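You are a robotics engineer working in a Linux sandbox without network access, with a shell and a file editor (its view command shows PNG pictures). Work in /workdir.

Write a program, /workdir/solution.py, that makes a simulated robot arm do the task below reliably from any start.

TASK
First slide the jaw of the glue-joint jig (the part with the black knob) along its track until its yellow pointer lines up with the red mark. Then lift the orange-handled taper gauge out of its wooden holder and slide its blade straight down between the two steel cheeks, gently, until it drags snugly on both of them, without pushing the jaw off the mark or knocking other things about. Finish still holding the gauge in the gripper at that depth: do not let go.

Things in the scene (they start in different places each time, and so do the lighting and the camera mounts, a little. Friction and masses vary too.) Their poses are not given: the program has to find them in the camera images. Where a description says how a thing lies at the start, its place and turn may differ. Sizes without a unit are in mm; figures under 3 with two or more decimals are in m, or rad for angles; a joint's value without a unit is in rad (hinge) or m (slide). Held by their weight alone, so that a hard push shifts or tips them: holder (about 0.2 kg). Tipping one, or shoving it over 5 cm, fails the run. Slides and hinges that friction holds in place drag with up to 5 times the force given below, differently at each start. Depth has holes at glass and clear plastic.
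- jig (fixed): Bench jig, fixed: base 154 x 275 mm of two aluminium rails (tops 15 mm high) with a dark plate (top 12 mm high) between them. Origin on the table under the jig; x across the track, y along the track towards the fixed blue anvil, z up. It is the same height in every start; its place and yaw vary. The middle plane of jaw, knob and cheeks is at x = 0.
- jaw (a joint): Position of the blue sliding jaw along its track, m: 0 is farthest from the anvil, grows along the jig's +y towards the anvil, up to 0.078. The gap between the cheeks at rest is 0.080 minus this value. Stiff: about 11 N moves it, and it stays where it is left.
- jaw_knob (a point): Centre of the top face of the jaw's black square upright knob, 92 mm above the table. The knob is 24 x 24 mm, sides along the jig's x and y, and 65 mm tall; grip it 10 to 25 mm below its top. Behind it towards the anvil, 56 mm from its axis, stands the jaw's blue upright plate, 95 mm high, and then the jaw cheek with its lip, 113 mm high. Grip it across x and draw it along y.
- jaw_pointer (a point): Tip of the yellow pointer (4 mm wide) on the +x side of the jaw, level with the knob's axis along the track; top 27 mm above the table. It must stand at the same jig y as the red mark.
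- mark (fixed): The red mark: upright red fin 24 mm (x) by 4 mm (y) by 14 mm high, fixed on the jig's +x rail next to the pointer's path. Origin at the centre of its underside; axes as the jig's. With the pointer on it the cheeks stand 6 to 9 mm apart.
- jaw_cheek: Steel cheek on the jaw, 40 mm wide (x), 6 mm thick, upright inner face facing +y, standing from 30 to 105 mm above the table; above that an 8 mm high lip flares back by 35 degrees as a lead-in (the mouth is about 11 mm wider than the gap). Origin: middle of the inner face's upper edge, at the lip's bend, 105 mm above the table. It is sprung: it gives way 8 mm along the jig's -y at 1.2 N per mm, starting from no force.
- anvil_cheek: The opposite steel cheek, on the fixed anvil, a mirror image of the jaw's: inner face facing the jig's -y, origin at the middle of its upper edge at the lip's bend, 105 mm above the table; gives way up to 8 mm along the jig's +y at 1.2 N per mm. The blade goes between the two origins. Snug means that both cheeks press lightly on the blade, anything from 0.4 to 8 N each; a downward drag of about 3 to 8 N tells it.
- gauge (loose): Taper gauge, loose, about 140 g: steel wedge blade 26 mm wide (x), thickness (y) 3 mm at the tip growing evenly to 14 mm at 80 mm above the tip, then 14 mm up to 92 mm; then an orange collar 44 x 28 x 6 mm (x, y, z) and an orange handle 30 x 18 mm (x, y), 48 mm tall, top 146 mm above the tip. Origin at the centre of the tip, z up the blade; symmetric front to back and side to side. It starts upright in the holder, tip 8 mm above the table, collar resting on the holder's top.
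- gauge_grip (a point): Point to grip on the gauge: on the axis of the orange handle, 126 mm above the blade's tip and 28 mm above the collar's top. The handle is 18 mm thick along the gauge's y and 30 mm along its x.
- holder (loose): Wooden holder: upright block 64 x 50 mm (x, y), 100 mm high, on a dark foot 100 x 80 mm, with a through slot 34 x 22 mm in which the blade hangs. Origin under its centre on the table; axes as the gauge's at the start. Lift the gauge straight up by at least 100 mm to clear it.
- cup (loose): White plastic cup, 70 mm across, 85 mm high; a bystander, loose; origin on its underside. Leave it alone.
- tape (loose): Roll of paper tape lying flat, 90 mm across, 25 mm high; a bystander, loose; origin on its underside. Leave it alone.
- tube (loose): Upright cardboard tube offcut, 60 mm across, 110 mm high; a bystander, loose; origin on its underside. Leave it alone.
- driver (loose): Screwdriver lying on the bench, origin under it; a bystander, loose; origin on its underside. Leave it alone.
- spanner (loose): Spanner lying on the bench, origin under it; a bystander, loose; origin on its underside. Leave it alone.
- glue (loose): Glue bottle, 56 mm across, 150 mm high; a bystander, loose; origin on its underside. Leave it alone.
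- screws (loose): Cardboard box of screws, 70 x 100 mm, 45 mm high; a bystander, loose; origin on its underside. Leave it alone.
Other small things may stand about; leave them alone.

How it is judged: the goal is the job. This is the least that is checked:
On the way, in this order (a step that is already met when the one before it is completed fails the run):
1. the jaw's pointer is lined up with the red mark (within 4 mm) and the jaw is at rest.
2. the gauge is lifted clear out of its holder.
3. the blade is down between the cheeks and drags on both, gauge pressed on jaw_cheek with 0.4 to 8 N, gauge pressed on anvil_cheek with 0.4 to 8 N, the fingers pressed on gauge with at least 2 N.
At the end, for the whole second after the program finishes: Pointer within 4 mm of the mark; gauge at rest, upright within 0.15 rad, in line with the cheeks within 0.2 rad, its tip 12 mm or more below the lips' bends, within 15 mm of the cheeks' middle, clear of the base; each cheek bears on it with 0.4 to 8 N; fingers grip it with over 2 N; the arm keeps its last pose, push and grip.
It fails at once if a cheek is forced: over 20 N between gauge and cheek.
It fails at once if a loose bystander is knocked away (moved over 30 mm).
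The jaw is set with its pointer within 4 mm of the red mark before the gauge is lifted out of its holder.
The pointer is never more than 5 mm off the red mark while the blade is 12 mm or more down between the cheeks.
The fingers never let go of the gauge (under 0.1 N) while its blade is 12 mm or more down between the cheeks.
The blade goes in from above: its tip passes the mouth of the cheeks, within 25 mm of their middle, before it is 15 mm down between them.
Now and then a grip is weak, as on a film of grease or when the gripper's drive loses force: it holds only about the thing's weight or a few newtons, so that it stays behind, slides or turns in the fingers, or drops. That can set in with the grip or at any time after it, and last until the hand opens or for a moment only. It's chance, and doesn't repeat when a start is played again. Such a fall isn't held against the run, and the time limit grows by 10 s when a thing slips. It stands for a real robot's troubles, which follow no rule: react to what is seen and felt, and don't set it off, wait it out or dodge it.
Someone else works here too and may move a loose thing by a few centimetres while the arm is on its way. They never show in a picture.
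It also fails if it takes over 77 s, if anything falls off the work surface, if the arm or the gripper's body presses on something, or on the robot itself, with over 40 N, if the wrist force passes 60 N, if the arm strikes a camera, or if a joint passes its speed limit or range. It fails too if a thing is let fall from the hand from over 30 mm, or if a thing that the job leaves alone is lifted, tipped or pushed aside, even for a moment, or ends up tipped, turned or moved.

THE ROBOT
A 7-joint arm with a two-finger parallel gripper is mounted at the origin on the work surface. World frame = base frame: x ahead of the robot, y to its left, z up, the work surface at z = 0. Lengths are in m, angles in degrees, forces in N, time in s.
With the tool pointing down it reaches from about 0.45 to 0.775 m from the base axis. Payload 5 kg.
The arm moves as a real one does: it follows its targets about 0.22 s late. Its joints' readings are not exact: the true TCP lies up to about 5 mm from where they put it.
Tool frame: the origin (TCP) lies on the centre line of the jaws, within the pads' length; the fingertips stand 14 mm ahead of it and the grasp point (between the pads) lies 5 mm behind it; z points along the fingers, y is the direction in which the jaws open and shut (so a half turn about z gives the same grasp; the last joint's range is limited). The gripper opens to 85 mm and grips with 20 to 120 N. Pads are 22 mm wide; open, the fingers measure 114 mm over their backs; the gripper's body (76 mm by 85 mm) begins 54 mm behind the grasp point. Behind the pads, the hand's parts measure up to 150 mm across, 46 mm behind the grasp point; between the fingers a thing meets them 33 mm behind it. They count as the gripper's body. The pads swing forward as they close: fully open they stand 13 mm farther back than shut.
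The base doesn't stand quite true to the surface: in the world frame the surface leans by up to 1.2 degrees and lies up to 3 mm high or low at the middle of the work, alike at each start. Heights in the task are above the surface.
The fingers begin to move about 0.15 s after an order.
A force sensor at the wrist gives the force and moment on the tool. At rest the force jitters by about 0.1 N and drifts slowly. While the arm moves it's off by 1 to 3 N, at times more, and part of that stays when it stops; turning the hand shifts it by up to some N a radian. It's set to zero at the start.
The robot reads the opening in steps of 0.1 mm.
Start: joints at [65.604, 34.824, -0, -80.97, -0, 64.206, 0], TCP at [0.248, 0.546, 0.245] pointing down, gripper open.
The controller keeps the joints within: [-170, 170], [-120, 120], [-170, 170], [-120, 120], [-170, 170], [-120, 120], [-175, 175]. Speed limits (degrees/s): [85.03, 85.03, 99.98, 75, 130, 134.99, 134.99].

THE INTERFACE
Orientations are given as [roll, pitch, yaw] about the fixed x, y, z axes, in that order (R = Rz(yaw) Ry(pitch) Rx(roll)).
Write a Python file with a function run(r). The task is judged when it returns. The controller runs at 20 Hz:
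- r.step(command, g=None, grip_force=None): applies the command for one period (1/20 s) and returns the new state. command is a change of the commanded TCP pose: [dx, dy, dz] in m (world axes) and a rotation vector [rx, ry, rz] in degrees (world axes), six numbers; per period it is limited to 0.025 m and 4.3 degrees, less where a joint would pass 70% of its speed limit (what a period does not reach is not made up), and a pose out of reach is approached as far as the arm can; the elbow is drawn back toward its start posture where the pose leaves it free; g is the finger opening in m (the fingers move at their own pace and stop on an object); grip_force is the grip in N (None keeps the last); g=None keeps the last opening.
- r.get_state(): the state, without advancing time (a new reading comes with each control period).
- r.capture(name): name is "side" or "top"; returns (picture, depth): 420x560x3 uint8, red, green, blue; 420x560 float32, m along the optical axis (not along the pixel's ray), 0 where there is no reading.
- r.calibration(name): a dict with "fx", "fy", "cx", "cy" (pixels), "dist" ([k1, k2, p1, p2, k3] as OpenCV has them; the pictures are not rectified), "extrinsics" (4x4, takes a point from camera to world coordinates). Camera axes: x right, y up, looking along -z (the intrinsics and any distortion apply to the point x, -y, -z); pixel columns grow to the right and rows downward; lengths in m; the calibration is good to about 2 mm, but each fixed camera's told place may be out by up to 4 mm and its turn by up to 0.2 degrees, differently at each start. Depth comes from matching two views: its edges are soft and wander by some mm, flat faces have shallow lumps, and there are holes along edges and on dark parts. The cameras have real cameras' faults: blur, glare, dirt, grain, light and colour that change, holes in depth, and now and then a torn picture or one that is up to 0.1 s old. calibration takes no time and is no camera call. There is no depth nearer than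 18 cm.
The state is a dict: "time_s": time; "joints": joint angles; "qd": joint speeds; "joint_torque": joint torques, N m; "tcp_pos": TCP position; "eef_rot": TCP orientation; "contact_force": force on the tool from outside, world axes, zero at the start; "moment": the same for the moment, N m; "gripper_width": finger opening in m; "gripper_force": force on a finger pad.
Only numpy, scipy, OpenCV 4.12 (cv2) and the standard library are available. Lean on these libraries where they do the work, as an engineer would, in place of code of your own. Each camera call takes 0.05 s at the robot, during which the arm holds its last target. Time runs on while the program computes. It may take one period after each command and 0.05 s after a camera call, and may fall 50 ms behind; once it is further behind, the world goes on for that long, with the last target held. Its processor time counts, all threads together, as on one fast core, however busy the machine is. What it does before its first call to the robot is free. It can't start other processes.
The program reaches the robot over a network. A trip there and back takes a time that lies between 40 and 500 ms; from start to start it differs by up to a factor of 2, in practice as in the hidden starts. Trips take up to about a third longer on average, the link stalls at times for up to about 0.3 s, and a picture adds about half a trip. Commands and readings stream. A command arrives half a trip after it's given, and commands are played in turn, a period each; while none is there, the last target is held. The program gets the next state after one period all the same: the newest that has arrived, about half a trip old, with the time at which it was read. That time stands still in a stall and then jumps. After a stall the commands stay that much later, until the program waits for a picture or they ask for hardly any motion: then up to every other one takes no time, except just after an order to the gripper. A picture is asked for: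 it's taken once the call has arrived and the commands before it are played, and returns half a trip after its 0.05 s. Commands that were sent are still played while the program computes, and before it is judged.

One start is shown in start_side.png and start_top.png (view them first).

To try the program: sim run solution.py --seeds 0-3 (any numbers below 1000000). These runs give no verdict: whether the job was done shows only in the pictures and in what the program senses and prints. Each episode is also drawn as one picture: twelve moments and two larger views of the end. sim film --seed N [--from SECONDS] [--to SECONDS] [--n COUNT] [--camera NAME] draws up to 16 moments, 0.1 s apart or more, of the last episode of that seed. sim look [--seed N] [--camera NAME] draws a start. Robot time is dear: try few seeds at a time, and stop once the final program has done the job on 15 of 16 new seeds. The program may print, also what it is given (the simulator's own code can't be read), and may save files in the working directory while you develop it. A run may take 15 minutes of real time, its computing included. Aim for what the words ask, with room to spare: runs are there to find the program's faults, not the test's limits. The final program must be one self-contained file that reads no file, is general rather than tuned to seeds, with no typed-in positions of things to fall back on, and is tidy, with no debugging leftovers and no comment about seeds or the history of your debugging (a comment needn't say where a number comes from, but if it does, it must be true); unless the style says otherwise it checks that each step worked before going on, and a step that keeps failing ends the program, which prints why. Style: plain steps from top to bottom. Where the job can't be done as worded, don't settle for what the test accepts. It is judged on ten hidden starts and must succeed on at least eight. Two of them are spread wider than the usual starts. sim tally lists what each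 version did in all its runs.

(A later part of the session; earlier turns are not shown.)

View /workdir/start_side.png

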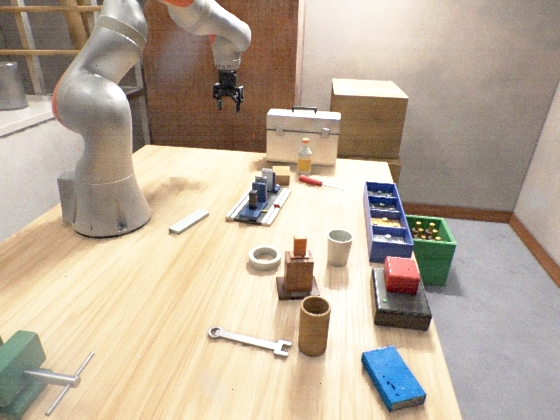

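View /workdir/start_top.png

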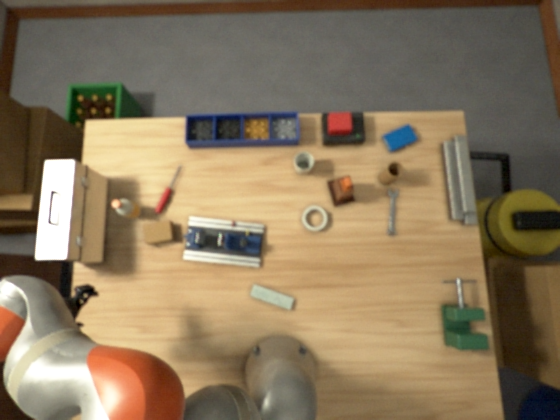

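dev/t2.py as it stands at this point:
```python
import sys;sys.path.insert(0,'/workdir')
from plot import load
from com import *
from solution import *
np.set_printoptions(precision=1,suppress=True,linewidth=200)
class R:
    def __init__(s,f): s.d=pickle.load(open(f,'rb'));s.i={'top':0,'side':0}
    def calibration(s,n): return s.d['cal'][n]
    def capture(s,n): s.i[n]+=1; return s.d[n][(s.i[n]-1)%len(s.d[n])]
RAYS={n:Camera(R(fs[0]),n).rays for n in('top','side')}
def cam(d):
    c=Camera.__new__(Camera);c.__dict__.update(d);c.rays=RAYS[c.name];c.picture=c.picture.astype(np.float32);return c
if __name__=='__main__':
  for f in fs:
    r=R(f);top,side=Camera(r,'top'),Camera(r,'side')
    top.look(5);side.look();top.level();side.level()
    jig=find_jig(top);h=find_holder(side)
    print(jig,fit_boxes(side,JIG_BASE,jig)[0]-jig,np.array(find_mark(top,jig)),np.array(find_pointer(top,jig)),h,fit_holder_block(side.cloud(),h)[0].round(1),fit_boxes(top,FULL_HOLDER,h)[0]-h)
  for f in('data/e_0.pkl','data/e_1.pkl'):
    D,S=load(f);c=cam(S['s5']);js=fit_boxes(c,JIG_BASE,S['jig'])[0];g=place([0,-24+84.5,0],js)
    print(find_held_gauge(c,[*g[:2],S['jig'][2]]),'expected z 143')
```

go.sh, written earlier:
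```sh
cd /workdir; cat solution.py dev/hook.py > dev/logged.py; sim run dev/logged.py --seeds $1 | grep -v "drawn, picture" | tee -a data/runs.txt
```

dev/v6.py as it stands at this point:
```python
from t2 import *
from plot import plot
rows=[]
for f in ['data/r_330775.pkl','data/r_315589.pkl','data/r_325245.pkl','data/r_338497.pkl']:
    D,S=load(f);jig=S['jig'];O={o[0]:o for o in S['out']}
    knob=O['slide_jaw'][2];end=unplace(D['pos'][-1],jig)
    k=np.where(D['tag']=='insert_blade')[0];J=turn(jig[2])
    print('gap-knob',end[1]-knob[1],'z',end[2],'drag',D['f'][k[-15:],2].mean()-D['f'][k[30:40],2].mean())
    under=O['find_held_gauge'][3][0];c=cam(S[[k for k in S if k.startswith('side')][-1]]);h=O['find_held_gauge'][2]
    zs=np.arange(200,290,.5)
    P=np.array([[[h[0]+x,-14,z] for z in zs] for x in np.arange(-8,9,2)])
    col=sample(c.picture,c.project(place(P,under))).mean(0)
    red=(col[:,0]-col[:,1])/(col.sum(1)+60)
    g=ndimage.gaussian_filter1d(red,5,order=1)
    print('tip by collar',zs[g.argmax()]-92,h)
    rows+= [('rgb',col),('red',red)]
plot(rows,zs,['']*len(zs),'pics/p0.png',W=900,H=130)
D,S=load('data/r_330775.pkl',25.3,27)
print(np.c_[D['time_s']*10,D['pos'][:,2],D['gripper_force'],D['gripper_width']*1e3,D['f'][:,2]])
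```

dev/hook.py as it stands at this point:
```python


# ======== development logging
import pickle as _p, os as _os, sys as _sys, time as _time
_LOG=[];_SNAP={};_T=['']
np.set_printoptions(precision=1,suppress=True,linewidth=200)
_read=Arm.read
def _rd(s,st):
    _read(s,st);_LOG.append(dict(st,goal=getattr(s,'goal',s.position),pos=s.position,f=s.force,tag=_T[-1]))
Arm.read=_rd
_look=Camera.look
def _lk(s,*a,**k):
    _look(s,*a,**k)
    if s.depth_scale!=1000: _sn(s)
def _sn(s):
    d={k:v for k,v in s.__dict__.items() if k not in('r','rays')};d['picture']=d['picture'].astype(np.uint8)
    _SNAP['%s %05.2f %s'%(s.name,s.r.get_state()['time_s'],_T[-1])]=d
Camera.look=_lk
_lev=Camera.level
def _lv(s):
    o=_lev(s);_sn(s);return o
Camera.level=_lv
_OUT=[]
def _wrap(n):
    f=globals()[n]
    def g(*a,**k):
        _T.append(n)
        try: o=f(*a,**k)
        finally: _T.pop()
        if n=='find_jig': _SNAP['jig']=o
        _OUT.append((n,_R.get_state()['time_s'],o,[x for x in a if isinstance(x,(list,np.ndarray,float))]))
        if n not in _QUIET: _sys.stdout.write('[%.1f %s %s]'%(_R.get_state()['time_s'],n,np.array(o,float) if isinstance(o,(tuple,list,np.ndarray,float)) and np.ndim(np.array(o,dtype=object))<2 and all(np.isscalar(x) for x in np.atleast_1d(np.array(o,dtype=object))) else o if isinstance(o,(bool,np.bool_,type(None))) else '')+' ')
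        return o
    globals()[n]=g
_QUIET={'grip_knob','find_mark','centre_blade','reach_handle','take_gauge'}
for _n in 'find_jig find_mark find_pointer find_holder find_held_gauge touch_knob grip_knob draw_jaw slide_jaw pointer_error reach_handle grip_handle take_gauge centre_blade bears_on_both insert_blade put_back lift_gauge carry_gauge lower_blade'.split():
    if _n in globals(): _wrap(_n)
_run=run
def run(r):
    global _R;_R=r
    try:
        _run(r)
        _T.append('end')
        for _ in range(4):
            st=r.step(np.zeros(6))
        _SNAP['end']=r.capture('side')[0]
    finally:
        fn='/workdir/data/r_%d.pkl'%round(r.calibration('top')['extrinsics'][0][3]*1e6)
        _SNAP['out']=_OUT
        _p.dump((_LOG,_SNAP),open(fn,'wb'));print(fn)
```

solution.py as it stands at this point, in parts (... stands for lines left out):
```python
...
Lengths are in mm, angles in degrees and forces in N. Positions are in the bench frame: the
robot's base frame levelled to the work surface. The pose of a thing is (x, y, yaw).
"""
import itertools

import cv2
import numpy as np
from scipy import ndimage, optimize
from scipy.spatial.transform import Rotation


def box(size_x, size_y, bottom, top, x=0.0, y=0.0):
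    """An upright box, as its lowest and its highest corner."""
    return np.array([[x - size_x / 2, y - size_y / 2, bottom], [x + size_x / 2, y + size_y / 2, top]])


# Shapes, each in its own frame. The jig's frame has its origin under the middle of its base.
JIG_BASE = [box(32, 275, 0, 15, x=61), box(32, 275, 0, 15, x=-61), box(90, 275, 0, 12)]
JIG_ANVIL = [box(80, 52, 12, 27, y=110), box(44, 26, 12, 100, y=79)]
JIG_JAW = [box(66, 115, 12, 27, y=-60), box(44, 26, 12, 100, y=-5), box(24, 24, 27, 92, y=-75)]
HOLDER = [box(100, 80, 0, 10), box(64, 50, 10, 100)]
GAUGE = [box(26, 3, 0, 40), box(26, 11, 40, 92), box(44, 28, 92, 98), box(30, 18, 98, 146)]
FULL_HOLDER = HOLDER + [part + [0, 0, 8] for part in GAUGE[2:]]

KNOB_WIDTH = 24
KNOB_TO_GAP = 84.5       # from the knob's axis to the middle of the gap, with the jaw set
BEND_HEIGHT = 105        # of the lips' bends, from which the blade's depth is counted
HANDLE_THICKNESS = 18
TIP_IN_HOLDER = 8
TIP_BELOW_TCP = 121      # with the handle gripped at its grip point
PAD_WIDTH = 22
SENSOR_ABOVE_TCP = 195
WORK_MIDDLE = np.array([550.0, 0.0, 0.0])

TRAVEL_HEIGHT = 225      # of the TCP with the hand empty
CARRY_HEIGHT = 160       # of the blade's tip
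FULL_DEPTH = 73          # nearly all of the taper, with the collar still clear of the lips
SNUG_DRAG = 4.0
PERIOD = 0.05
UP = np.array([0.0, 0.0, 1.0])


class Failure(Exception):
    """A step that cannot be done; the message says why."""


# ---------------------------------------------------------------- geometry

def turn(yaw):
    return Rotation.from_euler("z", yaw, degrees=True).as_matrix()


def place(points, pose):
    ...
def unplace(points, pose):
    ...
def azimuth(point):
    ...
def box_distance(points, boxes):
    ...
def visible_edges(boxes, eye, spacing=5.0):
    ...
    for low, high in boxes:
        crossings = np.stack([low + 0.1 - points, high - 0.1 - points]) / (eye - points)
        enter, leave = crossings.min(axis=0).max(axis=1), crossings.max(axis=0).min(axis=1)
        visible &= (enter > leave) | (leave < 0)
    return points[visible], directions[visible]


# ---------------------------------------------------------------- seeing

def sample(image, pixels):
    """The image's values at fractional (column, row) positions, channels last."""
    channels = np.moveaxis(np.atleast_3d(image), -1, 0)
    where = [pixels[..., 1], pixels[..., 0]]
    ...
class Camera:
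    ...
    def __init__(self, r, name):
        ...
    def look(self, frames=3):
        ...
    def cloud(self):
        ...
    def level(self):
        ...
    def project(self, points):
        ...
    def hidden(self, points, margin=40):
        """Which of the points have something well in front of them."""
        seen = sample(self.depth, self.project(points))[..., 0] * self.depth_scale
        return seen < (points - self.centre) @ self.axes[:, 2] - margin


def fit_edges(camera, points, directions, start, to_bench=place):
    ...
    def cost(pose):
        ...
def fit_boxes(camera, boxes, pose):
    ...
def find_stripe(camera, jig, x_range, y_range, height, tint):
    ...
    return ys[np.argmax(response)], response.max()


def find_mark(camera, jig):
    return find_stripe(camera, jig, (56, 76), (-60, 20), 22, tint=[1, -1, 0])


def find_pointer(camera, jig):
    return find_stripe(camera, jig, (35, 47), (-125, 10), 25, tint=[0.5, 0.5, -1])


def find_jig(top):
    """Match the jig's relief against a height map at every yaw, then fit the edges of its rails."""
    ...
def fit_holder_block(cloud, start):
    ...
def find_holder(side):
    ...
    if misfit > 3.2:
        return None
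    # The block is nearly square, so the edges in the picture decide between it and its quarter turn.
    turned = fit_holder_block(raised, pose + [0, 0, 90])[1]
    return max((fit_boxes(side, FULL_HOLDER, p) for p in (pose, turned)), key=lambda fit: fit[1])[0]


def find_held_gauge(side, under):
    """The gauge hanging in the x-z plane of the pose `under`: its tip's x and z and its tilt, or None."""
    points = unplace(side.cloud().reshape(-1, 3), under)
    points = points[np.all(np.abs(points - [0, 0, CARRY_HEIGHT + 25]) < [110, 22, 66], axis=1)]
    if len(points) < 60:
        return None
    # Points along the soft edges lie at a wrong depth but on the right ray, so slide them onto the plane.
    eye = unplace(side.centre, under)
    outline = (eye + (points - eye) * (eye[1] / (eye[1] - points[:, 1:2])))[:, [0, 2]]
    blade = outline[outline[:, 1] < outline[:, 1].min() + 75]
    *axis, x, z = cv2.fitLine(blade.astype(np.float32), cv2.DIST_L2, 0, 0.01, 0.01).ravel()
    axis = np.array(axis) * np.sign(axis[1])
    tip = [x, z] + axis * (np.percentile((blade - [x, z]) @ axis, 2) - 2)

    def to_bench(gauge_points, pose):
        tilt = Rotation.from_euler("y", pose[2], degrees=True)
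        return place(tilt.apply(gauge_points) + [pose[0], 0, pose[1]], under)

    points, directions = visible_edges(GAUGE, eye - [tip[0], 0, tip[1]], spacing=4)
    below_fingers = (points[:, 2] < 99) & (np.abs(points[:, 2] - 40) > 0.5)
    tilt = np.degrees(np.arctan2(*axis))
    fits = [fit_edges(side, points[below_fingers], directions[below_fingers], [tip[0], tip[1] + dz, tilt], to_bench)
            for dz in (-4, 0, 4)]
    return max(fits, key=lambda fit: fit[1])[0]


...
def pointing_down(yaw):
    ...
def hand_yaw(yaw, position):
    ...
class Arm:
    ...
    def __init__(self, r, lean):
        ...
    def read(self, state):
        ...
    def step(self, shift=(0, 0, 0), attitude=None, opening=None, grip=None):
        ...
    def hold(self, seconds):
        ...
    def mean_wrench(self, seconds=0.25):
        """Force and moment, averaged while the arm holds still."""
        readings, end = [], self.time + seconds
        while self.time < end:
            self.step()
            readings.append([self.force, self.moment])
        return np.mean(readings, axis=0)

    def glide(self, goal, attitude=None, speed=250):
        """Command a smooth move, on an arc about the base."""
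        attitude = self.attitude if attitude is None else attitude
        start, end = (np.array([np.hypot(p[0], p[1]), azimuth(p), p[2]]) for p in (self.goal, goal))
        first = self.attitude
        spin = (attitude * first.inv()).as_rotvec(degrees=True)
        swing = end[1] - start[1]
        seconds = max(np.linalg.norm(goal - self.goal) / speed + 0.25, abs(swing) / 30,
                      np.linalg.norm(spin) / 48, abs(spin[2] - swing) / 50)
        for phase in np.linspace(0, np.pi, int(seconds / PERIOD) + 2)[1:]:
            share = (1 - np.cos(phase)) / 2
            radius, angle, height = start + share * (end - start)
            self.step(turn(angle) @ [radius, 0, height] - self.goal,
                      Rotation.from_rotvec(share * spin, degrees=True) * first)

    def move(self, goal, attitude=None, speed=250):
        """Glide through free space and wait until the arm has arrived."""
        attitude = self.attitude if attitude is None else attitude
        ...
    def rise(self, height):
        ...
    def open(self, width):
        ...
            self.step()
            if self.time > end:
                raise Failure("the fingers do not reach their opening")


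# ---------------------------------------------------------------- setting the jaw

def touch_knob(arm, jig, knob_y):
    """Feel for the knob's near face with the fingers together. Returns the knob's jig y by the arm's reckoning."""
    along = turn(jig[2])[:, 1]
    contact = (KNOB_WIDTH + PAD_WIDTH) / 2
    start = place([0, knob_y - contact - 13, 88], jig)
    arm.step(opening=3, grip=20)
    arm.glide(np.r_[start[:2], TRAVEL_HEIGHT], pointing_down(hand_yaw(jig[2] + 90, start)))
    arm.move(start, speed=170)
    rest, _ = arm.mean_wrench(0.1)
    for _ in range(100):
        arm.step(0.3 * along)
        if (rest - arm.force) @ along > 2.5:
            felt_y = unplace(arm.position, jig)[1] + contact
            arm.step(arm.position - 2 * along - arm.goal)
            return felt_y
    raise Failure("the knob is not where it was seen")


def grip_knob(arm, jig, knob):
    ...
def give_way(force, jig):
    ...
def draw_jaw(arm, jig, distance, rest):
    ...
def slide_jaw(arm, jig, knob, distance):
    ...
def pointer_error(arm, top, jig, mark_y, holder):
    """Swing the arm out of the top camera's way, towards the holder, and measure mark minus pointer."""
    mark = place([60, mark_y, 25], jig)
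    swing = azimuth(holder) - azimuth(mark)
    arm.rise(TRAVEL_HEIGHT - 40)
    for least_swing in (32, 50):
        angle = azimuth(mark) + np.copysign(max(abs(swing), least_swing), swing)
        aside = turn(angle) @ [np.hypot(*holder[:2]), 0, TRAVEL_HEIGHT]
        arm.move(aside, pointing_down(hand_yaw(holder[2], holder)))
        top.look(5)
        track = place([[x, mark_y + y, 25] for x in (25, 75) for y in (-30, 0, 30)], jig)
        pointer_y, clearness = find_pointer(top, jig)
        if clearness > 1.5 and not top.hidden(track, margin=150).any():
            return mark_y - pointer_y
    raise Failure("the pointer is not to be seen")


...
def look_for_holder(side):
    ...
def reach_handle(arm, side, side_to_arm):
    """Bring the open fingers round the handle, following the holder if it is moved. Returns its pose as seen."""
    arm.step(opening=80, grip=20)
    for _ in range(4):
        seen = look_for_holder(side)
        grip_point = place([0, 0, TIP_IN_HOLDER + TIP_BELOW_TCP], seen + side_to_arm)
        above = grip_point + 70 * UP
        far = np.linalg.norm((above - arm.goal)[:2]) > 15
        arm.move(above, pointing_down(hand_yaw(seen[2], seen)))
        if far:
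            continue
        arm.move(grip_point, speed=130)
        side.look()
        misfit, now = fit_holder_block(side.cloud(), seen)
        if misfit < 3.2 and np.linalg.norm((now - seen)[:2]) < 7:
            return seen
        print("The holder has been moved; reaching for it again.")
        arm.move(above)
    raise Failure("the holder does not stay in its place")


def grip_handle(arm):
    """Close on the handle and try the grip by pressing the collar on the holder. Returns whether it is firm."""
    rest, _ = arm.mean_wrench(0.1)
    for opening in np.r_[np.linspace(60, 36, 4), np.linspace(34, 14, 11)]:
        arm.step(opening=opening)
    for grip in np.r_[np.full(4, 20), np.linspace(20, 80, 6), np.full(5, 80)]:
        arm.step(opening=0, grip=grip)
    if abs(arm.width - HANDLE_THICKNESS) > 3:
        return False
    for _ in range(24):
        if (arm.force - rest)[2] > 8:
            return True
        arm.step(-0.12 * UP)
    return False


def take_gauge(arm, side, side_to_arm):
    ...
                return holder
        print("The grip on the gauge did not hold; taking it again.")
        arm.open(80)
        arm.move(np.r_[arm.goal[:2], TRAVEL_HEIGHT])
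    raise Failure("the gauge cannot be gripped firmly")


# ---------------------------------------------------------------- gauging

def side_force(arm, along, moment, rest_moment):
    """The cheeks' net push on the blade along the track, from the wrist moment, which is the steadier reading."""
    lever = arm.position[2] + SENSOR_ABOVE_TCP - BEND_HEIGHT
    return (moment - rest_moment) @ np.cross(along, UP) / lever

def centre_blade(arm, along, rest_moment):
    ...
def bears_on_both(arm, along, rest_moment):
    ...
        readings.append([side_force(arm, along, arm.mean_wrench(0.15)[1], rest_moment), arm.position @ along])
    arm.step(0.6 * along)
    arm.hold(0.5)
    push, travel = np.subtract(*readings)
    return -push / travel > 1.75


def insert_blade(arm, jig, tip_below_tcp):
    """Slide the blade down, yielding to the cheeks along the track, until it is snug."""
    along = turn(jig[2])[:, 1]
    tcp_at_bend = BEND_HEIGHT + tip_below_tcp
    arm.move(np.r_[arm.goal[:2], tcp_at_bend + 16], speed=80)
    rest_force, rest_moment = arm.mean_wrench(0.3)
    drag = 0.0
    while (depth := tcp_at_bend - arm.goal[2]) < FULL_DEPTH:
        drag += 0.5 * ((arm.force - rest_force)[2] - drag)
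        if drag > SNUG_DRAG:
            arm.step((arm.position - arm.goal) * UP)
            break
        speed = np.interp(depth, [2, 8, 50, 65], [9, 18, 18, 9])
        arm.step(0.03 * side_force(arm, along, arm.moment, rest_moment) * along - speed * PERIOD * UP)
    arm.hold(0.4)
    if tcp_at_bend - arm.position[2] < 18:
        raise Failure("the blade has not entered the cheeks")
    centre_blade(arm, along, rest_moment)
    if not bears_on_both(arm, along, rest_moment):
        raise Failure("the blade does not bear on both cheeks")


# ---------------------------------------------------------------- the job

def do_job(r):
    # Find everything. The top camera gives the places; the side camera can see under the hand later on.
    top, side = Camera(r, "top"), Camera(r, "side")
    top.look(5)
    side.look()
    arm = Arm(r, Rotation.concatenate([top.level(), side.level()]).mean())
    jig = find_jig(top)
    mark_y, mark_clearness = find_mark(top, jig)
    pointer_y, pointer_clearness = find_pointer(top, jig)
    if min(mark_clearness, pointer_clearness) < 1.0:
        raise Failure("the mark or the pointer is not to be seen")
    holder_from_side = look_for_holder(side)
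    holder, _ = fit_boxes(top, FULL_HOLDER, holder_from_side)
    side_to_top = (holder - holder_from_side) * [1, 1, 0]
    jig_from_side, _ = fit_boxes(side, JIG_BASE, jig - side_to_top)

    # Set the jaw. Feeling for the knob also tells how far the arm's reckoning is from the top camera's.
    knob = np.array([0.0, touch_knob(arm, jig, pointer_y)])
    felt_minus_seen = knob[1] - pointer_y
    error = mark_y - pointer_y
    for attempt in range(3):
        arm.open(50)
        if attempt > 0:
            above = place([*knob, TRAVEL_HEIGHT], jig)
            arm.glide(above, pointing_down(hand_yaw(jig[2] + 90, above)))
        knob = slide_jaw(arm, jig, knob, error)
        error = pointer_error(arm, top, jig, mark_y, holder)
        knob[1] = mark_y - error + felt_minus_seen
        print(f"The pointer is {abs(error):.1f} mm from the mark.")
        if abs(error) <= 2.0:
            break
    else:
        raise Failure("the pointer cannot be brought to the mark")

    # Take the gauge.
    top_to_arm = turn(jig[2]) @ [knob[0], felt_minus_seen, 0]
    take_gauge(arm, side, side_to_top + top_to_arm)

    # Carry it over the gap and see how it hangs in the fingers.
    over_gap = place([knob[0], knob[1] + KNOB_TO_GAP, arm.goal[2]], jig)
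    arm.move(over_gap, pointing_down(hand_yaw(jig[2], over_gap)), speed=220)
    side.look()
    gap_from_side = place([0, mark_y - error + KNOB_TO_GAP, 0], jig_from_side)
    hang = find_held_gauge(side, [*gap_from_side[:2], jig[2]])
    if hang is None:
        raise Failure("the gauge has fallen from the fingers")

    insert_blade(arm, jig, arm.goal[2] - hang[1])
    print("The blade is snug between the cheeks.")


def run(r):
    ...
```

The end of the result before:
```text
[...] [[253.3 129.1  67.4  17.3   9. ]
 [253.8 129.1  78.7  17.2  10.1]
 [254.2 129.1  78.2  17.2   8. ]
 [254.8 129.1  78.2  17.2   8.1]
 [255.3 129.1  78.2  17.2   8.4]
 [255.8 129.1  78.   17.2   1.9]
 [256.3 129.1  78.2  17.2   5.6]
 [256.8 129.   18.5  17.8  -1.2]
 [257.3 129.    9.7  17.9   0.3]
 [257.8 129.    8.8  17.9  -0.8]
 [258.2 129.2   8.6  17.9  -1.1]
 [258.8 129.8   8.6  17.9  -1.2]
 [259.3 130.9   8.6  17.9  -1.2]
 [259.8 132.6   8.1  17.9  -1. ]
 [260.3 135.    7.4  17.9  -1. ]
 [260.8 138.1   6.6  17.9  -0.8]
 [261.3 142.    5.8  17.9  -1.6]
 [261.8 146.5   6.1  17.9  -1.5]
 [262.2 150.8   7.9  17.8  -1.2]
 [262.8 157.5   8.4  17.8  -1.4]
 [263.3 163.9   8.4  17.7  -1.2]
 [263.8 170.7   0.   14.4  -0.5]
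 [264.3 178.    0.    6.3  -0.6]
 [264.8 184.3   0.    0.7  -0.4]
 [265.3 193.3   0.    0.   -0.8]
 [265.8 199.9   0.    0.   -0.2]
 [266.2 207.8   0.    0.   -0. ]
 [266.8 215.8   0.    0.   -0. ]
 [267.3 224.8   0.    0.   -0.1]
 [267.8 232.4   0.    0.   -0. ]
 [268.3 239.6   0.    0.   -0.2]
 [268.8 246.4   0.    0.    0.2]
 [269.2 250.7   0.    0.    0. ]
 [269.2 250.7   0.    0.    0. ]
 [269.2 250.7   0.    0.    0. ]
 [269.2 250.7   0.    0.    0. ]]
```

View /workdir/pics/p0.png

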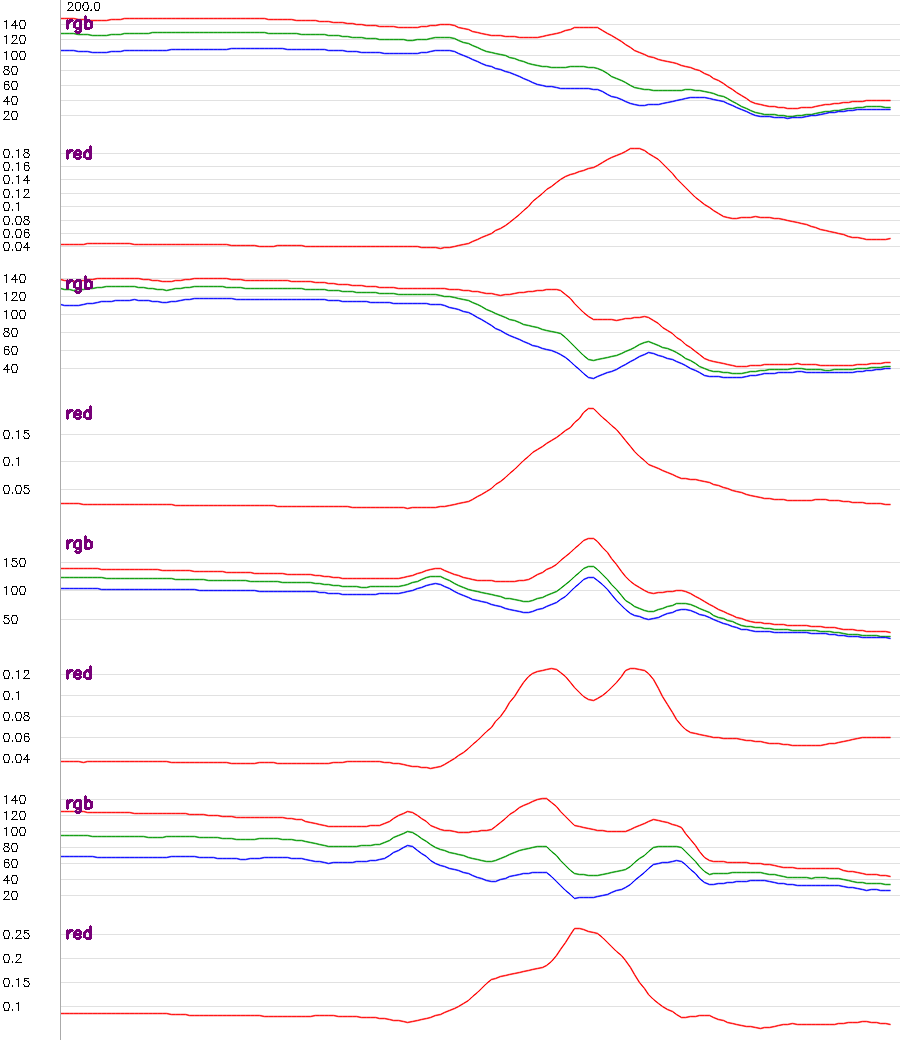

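```bash
cd /workdir; cat > dev/v7.py <<'E'
from t2 import *
ims=[]
for f in ['data/r_330775.pkl','data/r_315589.pkl','data/r_325245.pkl','data/r_338497.pkl']:
    D,S=load(f);jig=S['jig'];O={o[0]:o for o in S['out']};py=O['find_pointer'][2][0]
    c=cam(S[[k for k in S if k.startswith('top')][-1]])
    xs,ys=np.arange(50,-50,-.25),np.arange(-30,150,.25)
    g=np.stack(np.meshgrid(xs,ys+py,[111],indexing='ij'),-1)[:,:,0]
    im=sample(c.picture,c.project(place(g,jig)))[...,::-1];im=np.clip(im*255/im.max()*1.5,0,255).astype(np.uint8).copy()
    for y in range(-20,150,10): cv2.line(im,(4*(y+30),0),(4*(y+30),110),(0,255,0));cv2.putText(im,str(y),(4*(y+30)+2,20),0,.4,(255,255,255))
    ims.append(im)
    k=np.where(D['tag']=='touch_knob')[0][-8:];k=np.r_[k,k[-1]+np.arange(1,6)];J=turn(jig[2])
    print(np.c_[unplace(D['pos'][k],jig)[:,1],(D['f'][k]@J),D['moment'][k]@J*1000].T)
cv2.imwrite('pics/p0.png',np.vstack([np.hstack(ims[:2]),np.hstack(ims[2:])]))
E
python3 dev/v7.py
```

View /workdir/pics/p0.png

```text
[[  -93.4   -93.1   -92.8   -92.5   -92.2   -91.9   -91.7   -91.6   -91.6   -91.6   -91.8   -92.1   -92.6]
 [   -0.3    -0.1    -0.1     0.     -0.1    -0.3     0.2     0.2     0.2     0.3     0.2    -0.2    -0.2]
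 [   -0.      0.1     0.2     0.2     0.1     0.1    -4.8    -7.6   -12.    -10.2     0.4     0.1    -0.1]
 [   -0.2    -0.3    -0.3    -0.3    -0.2    -0.2     1.6     2.6     4.4     4.     -0.2    -0.3    -0.2]
 [    4.2    15.2    17.4    13.1    20.7    19.4 -1036.9 -1585.6 -2431.7 -2136.4    -3.3    20.2    14.6]
 [   16.1     8.6     3.2     1.9    10.5     3.    -82.    -62.6   -90.    -68.2   -29.9    11.1     9.1]
 [    1.7     0.9    -1.8     1.4    -2.      1.4   -26.1   -29.6   -26.5   -26.     -9.7    -1.4    -2.9]]
[[ -114.6  -114.3  -114.1  -113.8  -113.6  -113.2  -113.2  -113.1  -113.   -113.1  -113.3  -113.5  -114.1]
 [   -0.9    -1.2    -1.2    -1.1    -1.     -0.8    -1.     -0.8    -0.5    -0.5    -0.8    -0.9    -0.9]
 [    1.5     1.3     1.3     1.4     1.5     0.1    -2.9    -5.7    -8.3    -5.9     1.1     1.6     1. ]
 [    0.1    -0.1     0.2     0.      0.1     0.1    -0.4    -0.8    -1.1    -0.9     0.1    -0.1    -0. ]
 [   22.3    16.9    13.4    23.8    18.2  -378.1  -907.2 -1469.9 -2007.8 -1547.4   -72.3    23.5    13.8]
 [    7.5     9.7     7.      0.9     7.9    16.7    11.5    -7.7   -34.    -51.8   -16.3     7.8     7.4]
 [  -19.    -22.5   -23.3   -27.2   -18.6   -28.3   -42.3   -45.4   -47.2   -48.4   -25.5   -16.6   -21. ]]
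[[ -121.9  -121.6  -121.3  -121.   -120.7  -120.4  -120.3  -120.2  -120.2  -120.2  -120.4  -120.6  -121. ]
 [   -0.4    -0.      0.     -0.1     0.     -0.1    -0.1    -0.1    -0.5    -0.5     0.1     0.2     0.5]
 [   -0.4    -0.4    -0.3    -0.2    -0.1    -0.     -4.7    -7.7   -10.8   -11.2    -3.7     0.2    -0.3]
 [   -0.4    -0.2    -0.1    -0.1     0.2     0.4     1.4     2.      2.9     3.2     0.9    -0.1    -0. ]
 [   13.3    11.8    11.1    18.5    13.     11.7  -942.9 -1550.3 -2161.6 -2316.8  -724.3    30.2    11.2]
 [   12.1    12.7    13.4    11.     12.4     5.3    33.5    72.    111.1   128.8   -18.7    12.3    11.4]
 [   -4.8     0.6    -1.4    -6.1    -0.1    -1.7   -18.8   -21.8   -25.5   -25.3   -13.4     0.7    -1.9]]
[[ -115.2  -114.9  -114.5  -114.3  -113.9  -113.7  -113.6  -113.5  -113.5  -113.3  -113.1  -113.3  -113.6]
 [   -0.3    -0.5    -0.3    -0.1    -0.2    -0.4    -0.5    -0.8    -1.1    -1.     -0.9    -0.6    -0.6]
 [   -0.4    -0.5    -0.6    -0.5    -0.4    -1.7    -5.8    -8.9   -11.9   -12.6   -12.     -4.     -0.2]
 [   -0.7    -0.8    -0.6    -0.6    -0.6    -0.3    -1.1    -1.3    -1.9    -2.1    -2.1    -1.6    -0.3]
 [   14.3    16.6    14.5    18.5    22.6  -425.6 -1088.  -1741.6 -2385.4 -2501.5 -2430.8  -750.1    23.4]
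 [   13.1     6.3     8.6     6.5     6.1    34.2    76.4   102.9   129.9    99.8   106.5    12.6    10.6]
 [    2.5    -4.3     1.3    -1.8    -0.3    -9.5    -9.1   -13.8    -8.9   -10.6   -13.6   -12.9    -5.5]]
```

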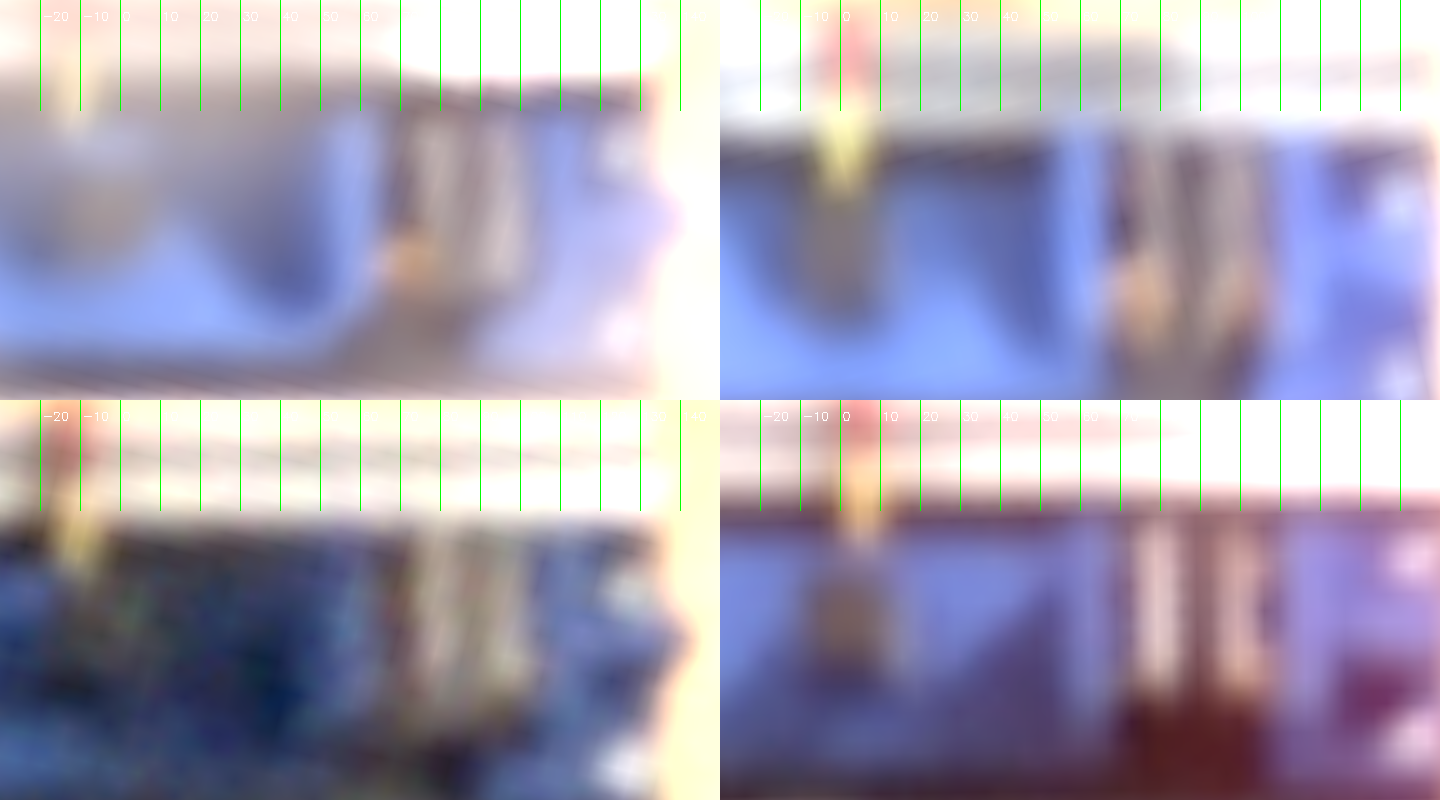

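```bash
cd /workdir; python3 - <<'E'
s=open('solution.py').read()
def rep(a,b):
    global s
    assert s.count(a)==1,a
    s=s.replace(a,b)
def between(a,b,new):
    global s
    i=s.index(a);j=s.index(b,i);s=s[:i]+new+s[j:]
rep("import ndimage, optimize","import ndimage, optimize, signal")
rep("KNOB_TO_GAP = 84.5 ","KNOB_TO_GAP = 88.5 ")
rep("FULL_DEPTH = 73 ","FULL_DEPTH = 74 ")
rep("TIP_IN_HOLDER = 8\n","COLLAR_ABOVE_TIP = 92\nTIP_IN_HOLDER = 8\n")
rep("SNUG_DRAG = 4.0\n","SNUG_DRAG = 4.0\nGAUGE_GRIP = 80\n")
rep("GAUGE = [box(26, 3, 0, 40), box(26, 11, 40, 92),","GAUGE = [box(26, 8, 0, 92),")
rep("GAUGE[2:]","GAUGE[1:]")
between("def find_held_gauge","# ------------------------------------------------","""def find_tip_height(side, under, x, tilt, lowest):
    \"\"\"The height of the blade's tip, or None, from where steel turns to orange going up the gauge.

    The gauge stands in the x-z plane of the pose `under`, its axis passing through x at the height `lowest`.
    \"\"\"
    rises = np.arange(0, 80, 0.5)
    points = [[[x + offset + rise * np.tan(np.radians(tilt)), -14, lowest + rise] for rise in rises]
              for offset in range(-8, 9, 2)]
    colour = np.median(sample(side.picture, side.project(place(points, under))), axis=0)
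    redness = (colour[:, 0] - colour[:, 1]) / (colour.sum(axis=1) + 60)
    slope = ndimage.gaussian_filter1d(redness, 6, order=1, mode="nearest") / 0.5
    steps, _ = signal.find_peaks(slope, height=max(0.003, 0.45 * slope.max()))
    if len(steps) == 0:
        return None
    return lowest + rises[steps[0]] - COLLAR_ABOVE_TIP * np.cos(np.radians(tilt))


def find_held_gauge(side, under):
    \"\"\"The gauge hanging in the x-z plane of the pose `under`: its tip's x and z and its tilt, or None.\"\"\"
    points = unplace(side.cloud().reshape(-1, 3), under)
    points = points[np.all(np.abs(points - [0, 0, CARRY_HEIGHT + 25]) < [110, 22, 60], axis=1)]
    if len(points) < 50:
        return None
    # Points along the soft edges lie at a wrong depth but on the right ray, so slide them onto the plane.
    eye = unplace(side.centre, under)
    outline = (eye + (points - eye) * (eye[1] / (eye[1] - points[:, 1:2])))[:, [0, 2]]
    dx, dz, x, z = cv2.fitLine(outline.astype(np.float32), cv2.DIST_L2, 0, 0.01, 0.01).ravel()
    tilt = np.degrees(np.arctan(dx / dz))
    lowest = CARRY_HEIGHT + 40
    tip_z = find_tip_height(side, under, x + (lowest - z) * dx / dz, tilt, lowest)
    if tip_z is None:
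        return None

    def to_bench(gauge_points, pose):
        tilted = Rotation.from_euler("y", pose[2], degrees=True).apply(gauge_points)
        return place(tilted + [pose[0], 0, pose[1]], under)

    start = [x + (tip_z - z) * dx / dz, tip_z, tilt]
    points, directions = visible_edges(GAUGE[:2], eye - [start[0], 0, tip_z], spacing=4)
    (tip_x, _, tilt), _ = fit_edges(side, points, directions, start, to_bench)
    return tip_x, tip_z, tilt


""")
rep('''    def glide(self, goal, attitude=None, speed=250):
        """Command a smooth move, on an arc about the base."""''','''    def glide(self, goal, attitude=None, speed=250, unless=lambda: False):
        """Command a smooth move, on an arc about the base. Returns False if `unless` broke it off."""''')
rep('''                      Rotation.from_rotvec(share * spin, degrees=True) * first)
''','''                      Rotation.from_rotvec(share * spin, degrees=True) * first)
            if unless():
                return False
        return True
''')
rep("knob_y - contact - 13","knob_y - contact - 18")
rep("    for _ in range(100):\n        arm.step(0.3 * along)","    for _ in range(120):\n        arm.step(0.35 * along)")
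rep("arm.open(50)","arm.open(54)")
between("def grip_handle","# ---------------------------------------------------------------- gauging",'''def has_gauge(arm):
    return abs(arm.width - HANDLE_THICKNESS) < 3


def grip_is_firm(arm):
    return has_gauge(arm) and arm.grip > GAUGE_GRIP / 2


def grip_handle(arm):
    """Close softly on the handle, then squeeze."""
    for opening in np.r_[np.linspace(60, 36, 4), np.linspace(34, 14, 11)]:
        arm.step(opening=opening)
    for grip in np.r_[np.full(4, 20), np.linspace(20, GAUGE_GRIP, 6)]:
        arm.step(opening=0, grip=grip)
    arm.hold(0.35)


def lift_gauge(arm):
    """Lift the gauge clear. If the grip fails on the way, bring it back down. Returns whether it is out."""
    low = arm.goal
    high = low + (CARRY_HEIGHT - TIP_IN_HOLDER) * UP
    for _ in range(4):
        if grip_is_firm(arm) and arm.glide(high, speed=150, unless=lambda: not grip_is_firm(arm)):
            return True
        # A weak grip lets the handle slide when the collar lands; a firm one would press it on the holder.
        arm.glide(low, speed=60, unless=lambda: grip_is_firm(arm) or not has_gauge(arm))
        if not grip_is_firm(arm):
            arm.hold(0.3)
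            return False
    raise Failure("the grip on the gauge keeps coming and going")


def take_gauge(arm, side, side_to_arm):
    for _ in range(4):
        reach_handle(arm, side, side_to_arm)
        grip_handle(arm)
        if lift_gauge(arm):
            return
        print("The grip on the gauge did not hold; taking it again.")
        arm.open(80)
        arm.move(np.r_[arm.goal[:2], TRAVEL_HEIGHT])
    raise Failure("the gauge cannot be gripped firmly")


''')
rep("Returns its pose as seen.\"\"\"","\"\"\"")
rep("following the holder if it is moved. \"\"\"","following the holder if it is moved.\"\"\"")
rep("< 7:\n            return seen\n","< 7:\n            return\n")
between("def insert_blade","# ---------------------------------------------------------------- the job",'''def lower_blade(arm, along, rest, tip_drop, depth):
    """Slide the blade down to a depth, yielding to the cheeks along the track. Stops early if it drags snugly."""
    rest_force, rest_moment = rest
    drag = 0.0
    while (now := BEND_HEIGHT + tip_drop - arm.goal[2]) < depth and has_gauge(arm):
        drag += 0.5 * ((arm.force - rest_force)[2] - drag)
        if drag > SNUG_DRAG:
            arm.step((arm.position - arm.goal) * UP)
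            break
        speed = np.interp(now, [0, 6, 50, 60], [10, 20, 20, 9])
        arm.step(0.03 * side_force(arm, along, arm.moment, rest_moment) * along - speed * PERIOD * UP)
    arm.hold(0.45)
    return drag > SNUG_DRAG


def revised_drop(arm, tip_drop, seen_tip_z):
    """The tip's drop below the TCP. The picture overrules at once if it shows the tip lower, else by a margin."""
    seen = arm.position[2] - seen_tip_z
    return np.clip(tip_drop, seen, seen + 6)


def insert_blade(arm, side, jig, gap_from_side, tip_drop):
    """Slide the blade down between the cheeks until it is snug."""
    along = turn(jig[2])[:, 1]
    arm.move(np.r_[arm.goal[:2], BEND_HEIGHT + tip_drop + 16], speed=80)
    rest = arm.mean_wrench(0.3)
    snug = lower_blade(arm, along, rest, tip_drop, 52)
    if not snug:
        side.look()
        tip_z = find_tip_height(side, gap_from_side, 0, 0, BEND_HEIGHT + 8)
        if tip_z is None:
            raise Failure("the gauge's collar is not to be seen")
        tip_drop = revised_drop(arm, tip_drop, tip_z)
        lower_blade(arm, along, rest, tip_drop, FULL_DEPTH)
    if not has_gauge(arm):
        raise Failure("the gauge has fallen from the fingers")
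    if BEND_HEIGHT + tip_drop - arm.position[2] < 18:
        raise Failure("the blade has not entered the cheeks")
    centre_blade(arm, along, rest[1])
    if not bears_on_both(arm, along, rest[1]):
        raise Failure("the blade does not bear on both cheeks")


''')
between("    gap_from_side = place","    print(\"The blade is snug",'''    gap_from_side = [*place([0, mark_y - error + KNOB_TO_GAP, 0], jig_from_side)[:2], jig[2]]
    hang = find_held_gauge(side, gap_from_side)
    if hang is None or not has_gauge(arm):
        raise Failure("the gauge has fallen from the fingers")

    insert_blade(arm, side, jig, gap_from_side, revised_drop(arm, TIP_BELOW_TCP, hang[1]))
''')
open('solution.py','w').write(s)
h=open('dev/hook.py').read()
h=h.replace("lower_blade'","lower_blade find_tip_height revised_drop'").replace("'take_gauge'}","'take_gauge','grip_handle','insert_blade'}")
open('dev/hook.py','w').write(h)
E
cat > dev/v8.py <<'E'
from t2 import *
for f in ['data/r_330775.pkl','data/r_315589.pkl','data/r_325245.pkl','data/r_338497.pkl']:
    D,S=load(f);O={o[0]:o for o in S['out']}
    under=O['find_held_gauge'][3][0];under=[*place([0,4,0],under)[:2],under[2]];c=cam(S[[k for k in S if k.startswith('side')][-1]])
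    print(np.array(find_held_gauge(c,under)));c.picture=S['end'].astype(np.float32)
    print('   end',D['pos'][-1,2]-find_tip_height(c,under,0,0,108))
E
python3 dev/v8.py; time bash dev/go.sh 4-11
```

```text
[ -0.6 156.5  -0.4]
   end 118.93325899736683
[ -1.3 156.5  -0.5]
   end 120.02412161730868
[  0.1 153.5  -1.6]
   end 126.49385208740713
[  1.7 151.   -1.5]
   end 123.93540727899082
seed 4: ran (46.08 s, 0.51 s of it while the program computed)
  peaks (forces smoothed over 0.04 s; joint_speed as a share of its limit): {'wrist_N': 16.37, 'joint_speed': 0.4}
  printed:
    [1.1 find_jig [597.9 170.1 -12.2]] [1.1 find_pointer [-88.5  10.1]] [1.6 find_holder [ 646.2 -209.     5.1]] [9.1 touch_knob -89.05974734370207] [19.2 draw_jaw 63.46245061734365] [19.5 slide_jaw [  5.2 -25.6]] [23.2 find_pointer [-24.8   7.3]] [23.2 pointer_error 0.0] The pointer is 0.0 mm from the mark.
    [23.7 find_holder [ 646.2 -208.9    5.1]] [25.1 find_holder [ 646.1 -208.8    5.2]] [29.9 lift_gauge True] [33.0 find_tip_height 159.1514663696289] [33.0 find_held_gauge [ -2.2 159.2   1.4]] [33.0 revised_drop 121.78518119478622] [39.2 lower_blade False] [39.6 find_tip_height 56.5] [39.6 revised_drop 121.78518119478622] [42.2 lower_blade False] [44.4 bears_on_both True] The blade is snug between the cheeks.
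    /workdir/data/r_316205.pkl
seed 5: ran (46.04 s, 0.32 s of it while the program computed)
  peaks (forces smoothed over 0.04 s; joint_speed as a share of its limit): {'wrist_N': 15.54, 'joint_speed': 0.4}
  printed:
    [1.2 find_jig [551.9 247.4  -6.2]] [1.2 find_pointer [-95.   15.5]] [1.6 find_holder [ 454.9 -311.9  -45.3]] [8.4 touch_knob -96.85489774848465] [18.7 draw_jaw 69.76291191574626] [19.0 slide_jaw [  3.2 -27.1]] [23.5 find_pointer [-26.   13.9]] [23.5 pointer_error 1.0] The pointer is 1.0 mm from the mark.
    [24.0 find_holder [ 455.  -312.   134.3]] [29.3 lift_gauge True] [33.2 find_tip_height 161.5390167236328] [33.2 find_held_gauge [  2.8 161.5  -4.2]] [33.2 revised_drop 121.0] [39.5 lower_blade False] [39.9 find_tip_height 50.5] [39.9 revised_drop 123.71064625857616] [42.3 lower_blade False] [44.4 bears_on_both True] The blade is snug between the cheeks.
    /workdir/data/r_324564.pkl
seed 6: ran (53.16 s, 0.53 s of it while the program computed)
  peaks (forces smoothed over 0.04 s; joint_speed as a share of its limit): {'wrist_N': 26.64, 'joint_speed': 0.42}
  printed:
    [1.4 find_jig [446.  113.9  -3.3]] [1.4 find_pointer [-83.5   9. ]] [1.9 find_holder [ 457.3 -279.5   19.5]] [9.2 touch_knob -82.54335309282541] [19.2 draw_jaw 59.06916360488518] [19.5 slide_jaw [  3.6 -23.5]] [23.4 find_pointer [-23.8  11.9]] [23.4 pointer_error -0.5] The pointer is 0.5 mm from the mark.
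    [23.9 find_holder [ 457.2 -279.4   19.6]] [28.7 lift_gauge False] The grip on the gauge did not hold; taking it again.
    [31.1 find_holder [ 457.1 -279.    19.6]] [36.4 lift_gauge True] [40.1 find_tip_height 158.5069808959961] [40.1 find_held_gauge [ -6.  158.5   2.6]] [40.1 revised_drop 122.4470749749836] [46.3 lower_blade False] [46.7 find_tip_height 55.0] [46.7 revised_drop 122.4470749749836] [49.3 lower_blade False] [51.4 bears_on_both True] The blade is snug between the cheeks.
    /workdir/data/r_352606.pkl
seed 7: ran (44.05 s, 0.2 s of it while the program computed)
  peaks (forces smoothed over 0.04 s; joint_speed as a share of its limit): {'wrist_N': 31.11, 'joint_speed': 0.41}
  printed:
    [1.0 find_jig [463.9 123.4  -7.7]] [1.0 find_pointer [-60.2  10. ]] [1.5 find_holder [ 429.9 -298.7  163.2]] [8.7 touch_knob -59.48886624233336] [17.7 draw_jaw 37.03746228890704] [18.1 slide_jaw [  3.2 -22.5]] [21.9 find_pointer [-23.2  10. ]] [21.9 pointer_error 0.25] The pointer is 0.2 mm from the mark.
    [22.4 find_holder [ 429.9 -298.6  -17. ]] [27.7 lift_gauge True] [31.0 find_tip_height 157.60240936279297] [31.0 find_held_gauge [ -3.4 157.6  -0.7]] [31.0 revised_drop 123.35205481167469] [37.3 lower_blade False] [37.6 find_tip_height 52.0] [37.6 revised_drop 124.25254207469808] [40.2 lower_blade False] [42.4 bears_on_both True] The blade is snug between the cheeks.
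    /workdir/data/r_313001.pkl
seed 8: ran (47.58 s, 0.32 s of it while the program computed)
  peaks (forces smoothed over 0.04 s; joint_speed as a share of its limit): {'wrist_N': 12.88, 'joint_speed': 0.53}
  printed:
    [1.1 find_jig [559.8 180.    8.2]] [1.1 find_pointer [-80.2   9.9]] [1.5 find_holder [ 448.8 -366.2  -21.8]] [9.5 touch_knob -81.38999641003642] [19.9 draw_jaw 54.73844794679465] [20.2 slide_jaw [  1.2 -26.7]] [24.7 find_pointer [-24.8   9.9]] [24.7 pointer_error -0.5] The pointer is 0.5 mm from the mark.
    [25.2 find_holder [ 448.8 -366.2  -21.7]] [30.9 lift_gauge True] [34.7 find_tip_height 151.00005340576172] [34.7 find_held_gauge [  0.4 151.   -0.7]] [34.7 revised_drop 129.94026684643381] [40.8 lower_blade False] [41.2 find_tip_height 53.0] [41.2 revised_drop 129.94145230655602] [43.8 lower_blade False] [45.9 bears_on_both True] The blade is snug between the cheeks.
    /workdir/data/r_346587.pkl
seed 9: ran (44.87 s, 0.38 s of it while the program computed)
  peaks (forces smoothed over 0.04 s; joint_speed as a share of its limit): {'wrist_N': 41.38, 'joint_speed': 0.45}
  printed:
    [1.2 find_jig [532.  116.1   7.9]] [1.2 find_pointer [-56.5  14.1]] [1.6 find_holder [ 473.1 -367.   -43.8]] [8.9 touch_knob -59.303266385886786] [17.6 draw_jaw 31.830067724556216] [17.9 slide_jaw [ -3.2 -27.5]] [22.0 find_pointer [-23.8  15.5]] [22.0 pointer_error -0.75] The pointer is 0.8 mm from the mark.
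    [22.5 find_holder [ 473.1 -366.7  135.9]] [28.0 lift_gauge True] [31.7 find_tip_height 158.13831329345703] [31.7 find_held_gauge [ -0.5 158.1  -0.9]] [31.7 revised_drop 122.80573390307393] [37.9 lower_blade False] [38.5 find_tip_height 53.0] [38.5 revised_drop 123.23516004248759] [41.1 lower_blade False] [43.2 bears_on_both True] The blade is snug between the cheeks.
    /workdir/data/r_323625.pkl
seed 10: ran (46.96 s, 0.55 s of it while the program computed)
  peaks (forces smoothed over 0.04 s; joint_speed as a share of its limit): {'wrist_N': 24.89, 'joint_speed': 0.54}
  printed:
    [1.2 find_jig [625.3 -43.9 -10.2]] [1.2 find_pointer [-59.8  11.5]] [1.7 find_holder [ 476.  -230.1  -14.2]] [10.0 touch_knob -61.65746756765279] [19.5 draw_jaw 33.203944331194116] [19.8 slide_jaw [  2.  -28.5]] [23.9 find_pointer [-25.5  13.6]] [23.9 pointer_error -0.75] The pointer is 0.8 mm from the mark.
    [24.5 find_holder [ 475.8 -229.6  -14.8]] [26.1 find_holder [ 475.6 -229.3  164.7]] [31.2 lift_gauge True] [33.9 find_tip_height 160.61563110351562] [33.9 find_held_gauge [  1.4 160.6  -0.7]] [33.9 revised_drop 121.0] [40.1 lower_blade False] [40.5 find_tip_height 53.0] [40.5 revised_drop 121.0] [43.1 lower_blade False] [45.3 bears_on_both True] The blade is snug between the cheeks.
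    /workdir/data/r_351137.pkl
seed 11: ran (45.61 s, 0.34 s of it while the program computed)
  peaks (forces smoothed over 0.04 s; joint_speed as a share of its limit): {'wrist_N': 15.6, 'joint_speed': 0.38}
  printed:
    [1.1 find_jig [447.6 212.4 -13.4]] [1.1 find_pointer [-91.8  15.8]] [1.5 find_holder [ 592.2 -327.8  -22.9]] [8.7 touch_knob -91.00678312539524] [18.2 draw_jaw 67.71376177572753] [18.5 slide_jaw [  6.9 -23.3]] [23.0 find_pointer [-24.    6.9]] [23.0 pointer_error 0.25] The pointer is 0.2 mm from the mark.
    [23.4 find_holder [ 592.3 -327.8  -23. ]] [28.7 lift_gauge True] [32.6 find_tip_height 160.00945281982422] [32.6 find_held_gauge [ -9.1 160.    2.5]] [32.6 revised_drop 121.0] [38.8 lower_blade False] [39.2 find_tip_height 53.5] [39.2 revised_drop 121.0] [41.8 lower_blade False] [43.9 bears_on_both True] The blade is snug between the cheeks.
    /workdir/data/r_322536.pkl
8 run

real	2m24.627s
user	0m0.033s
sys	0m0.008s
```

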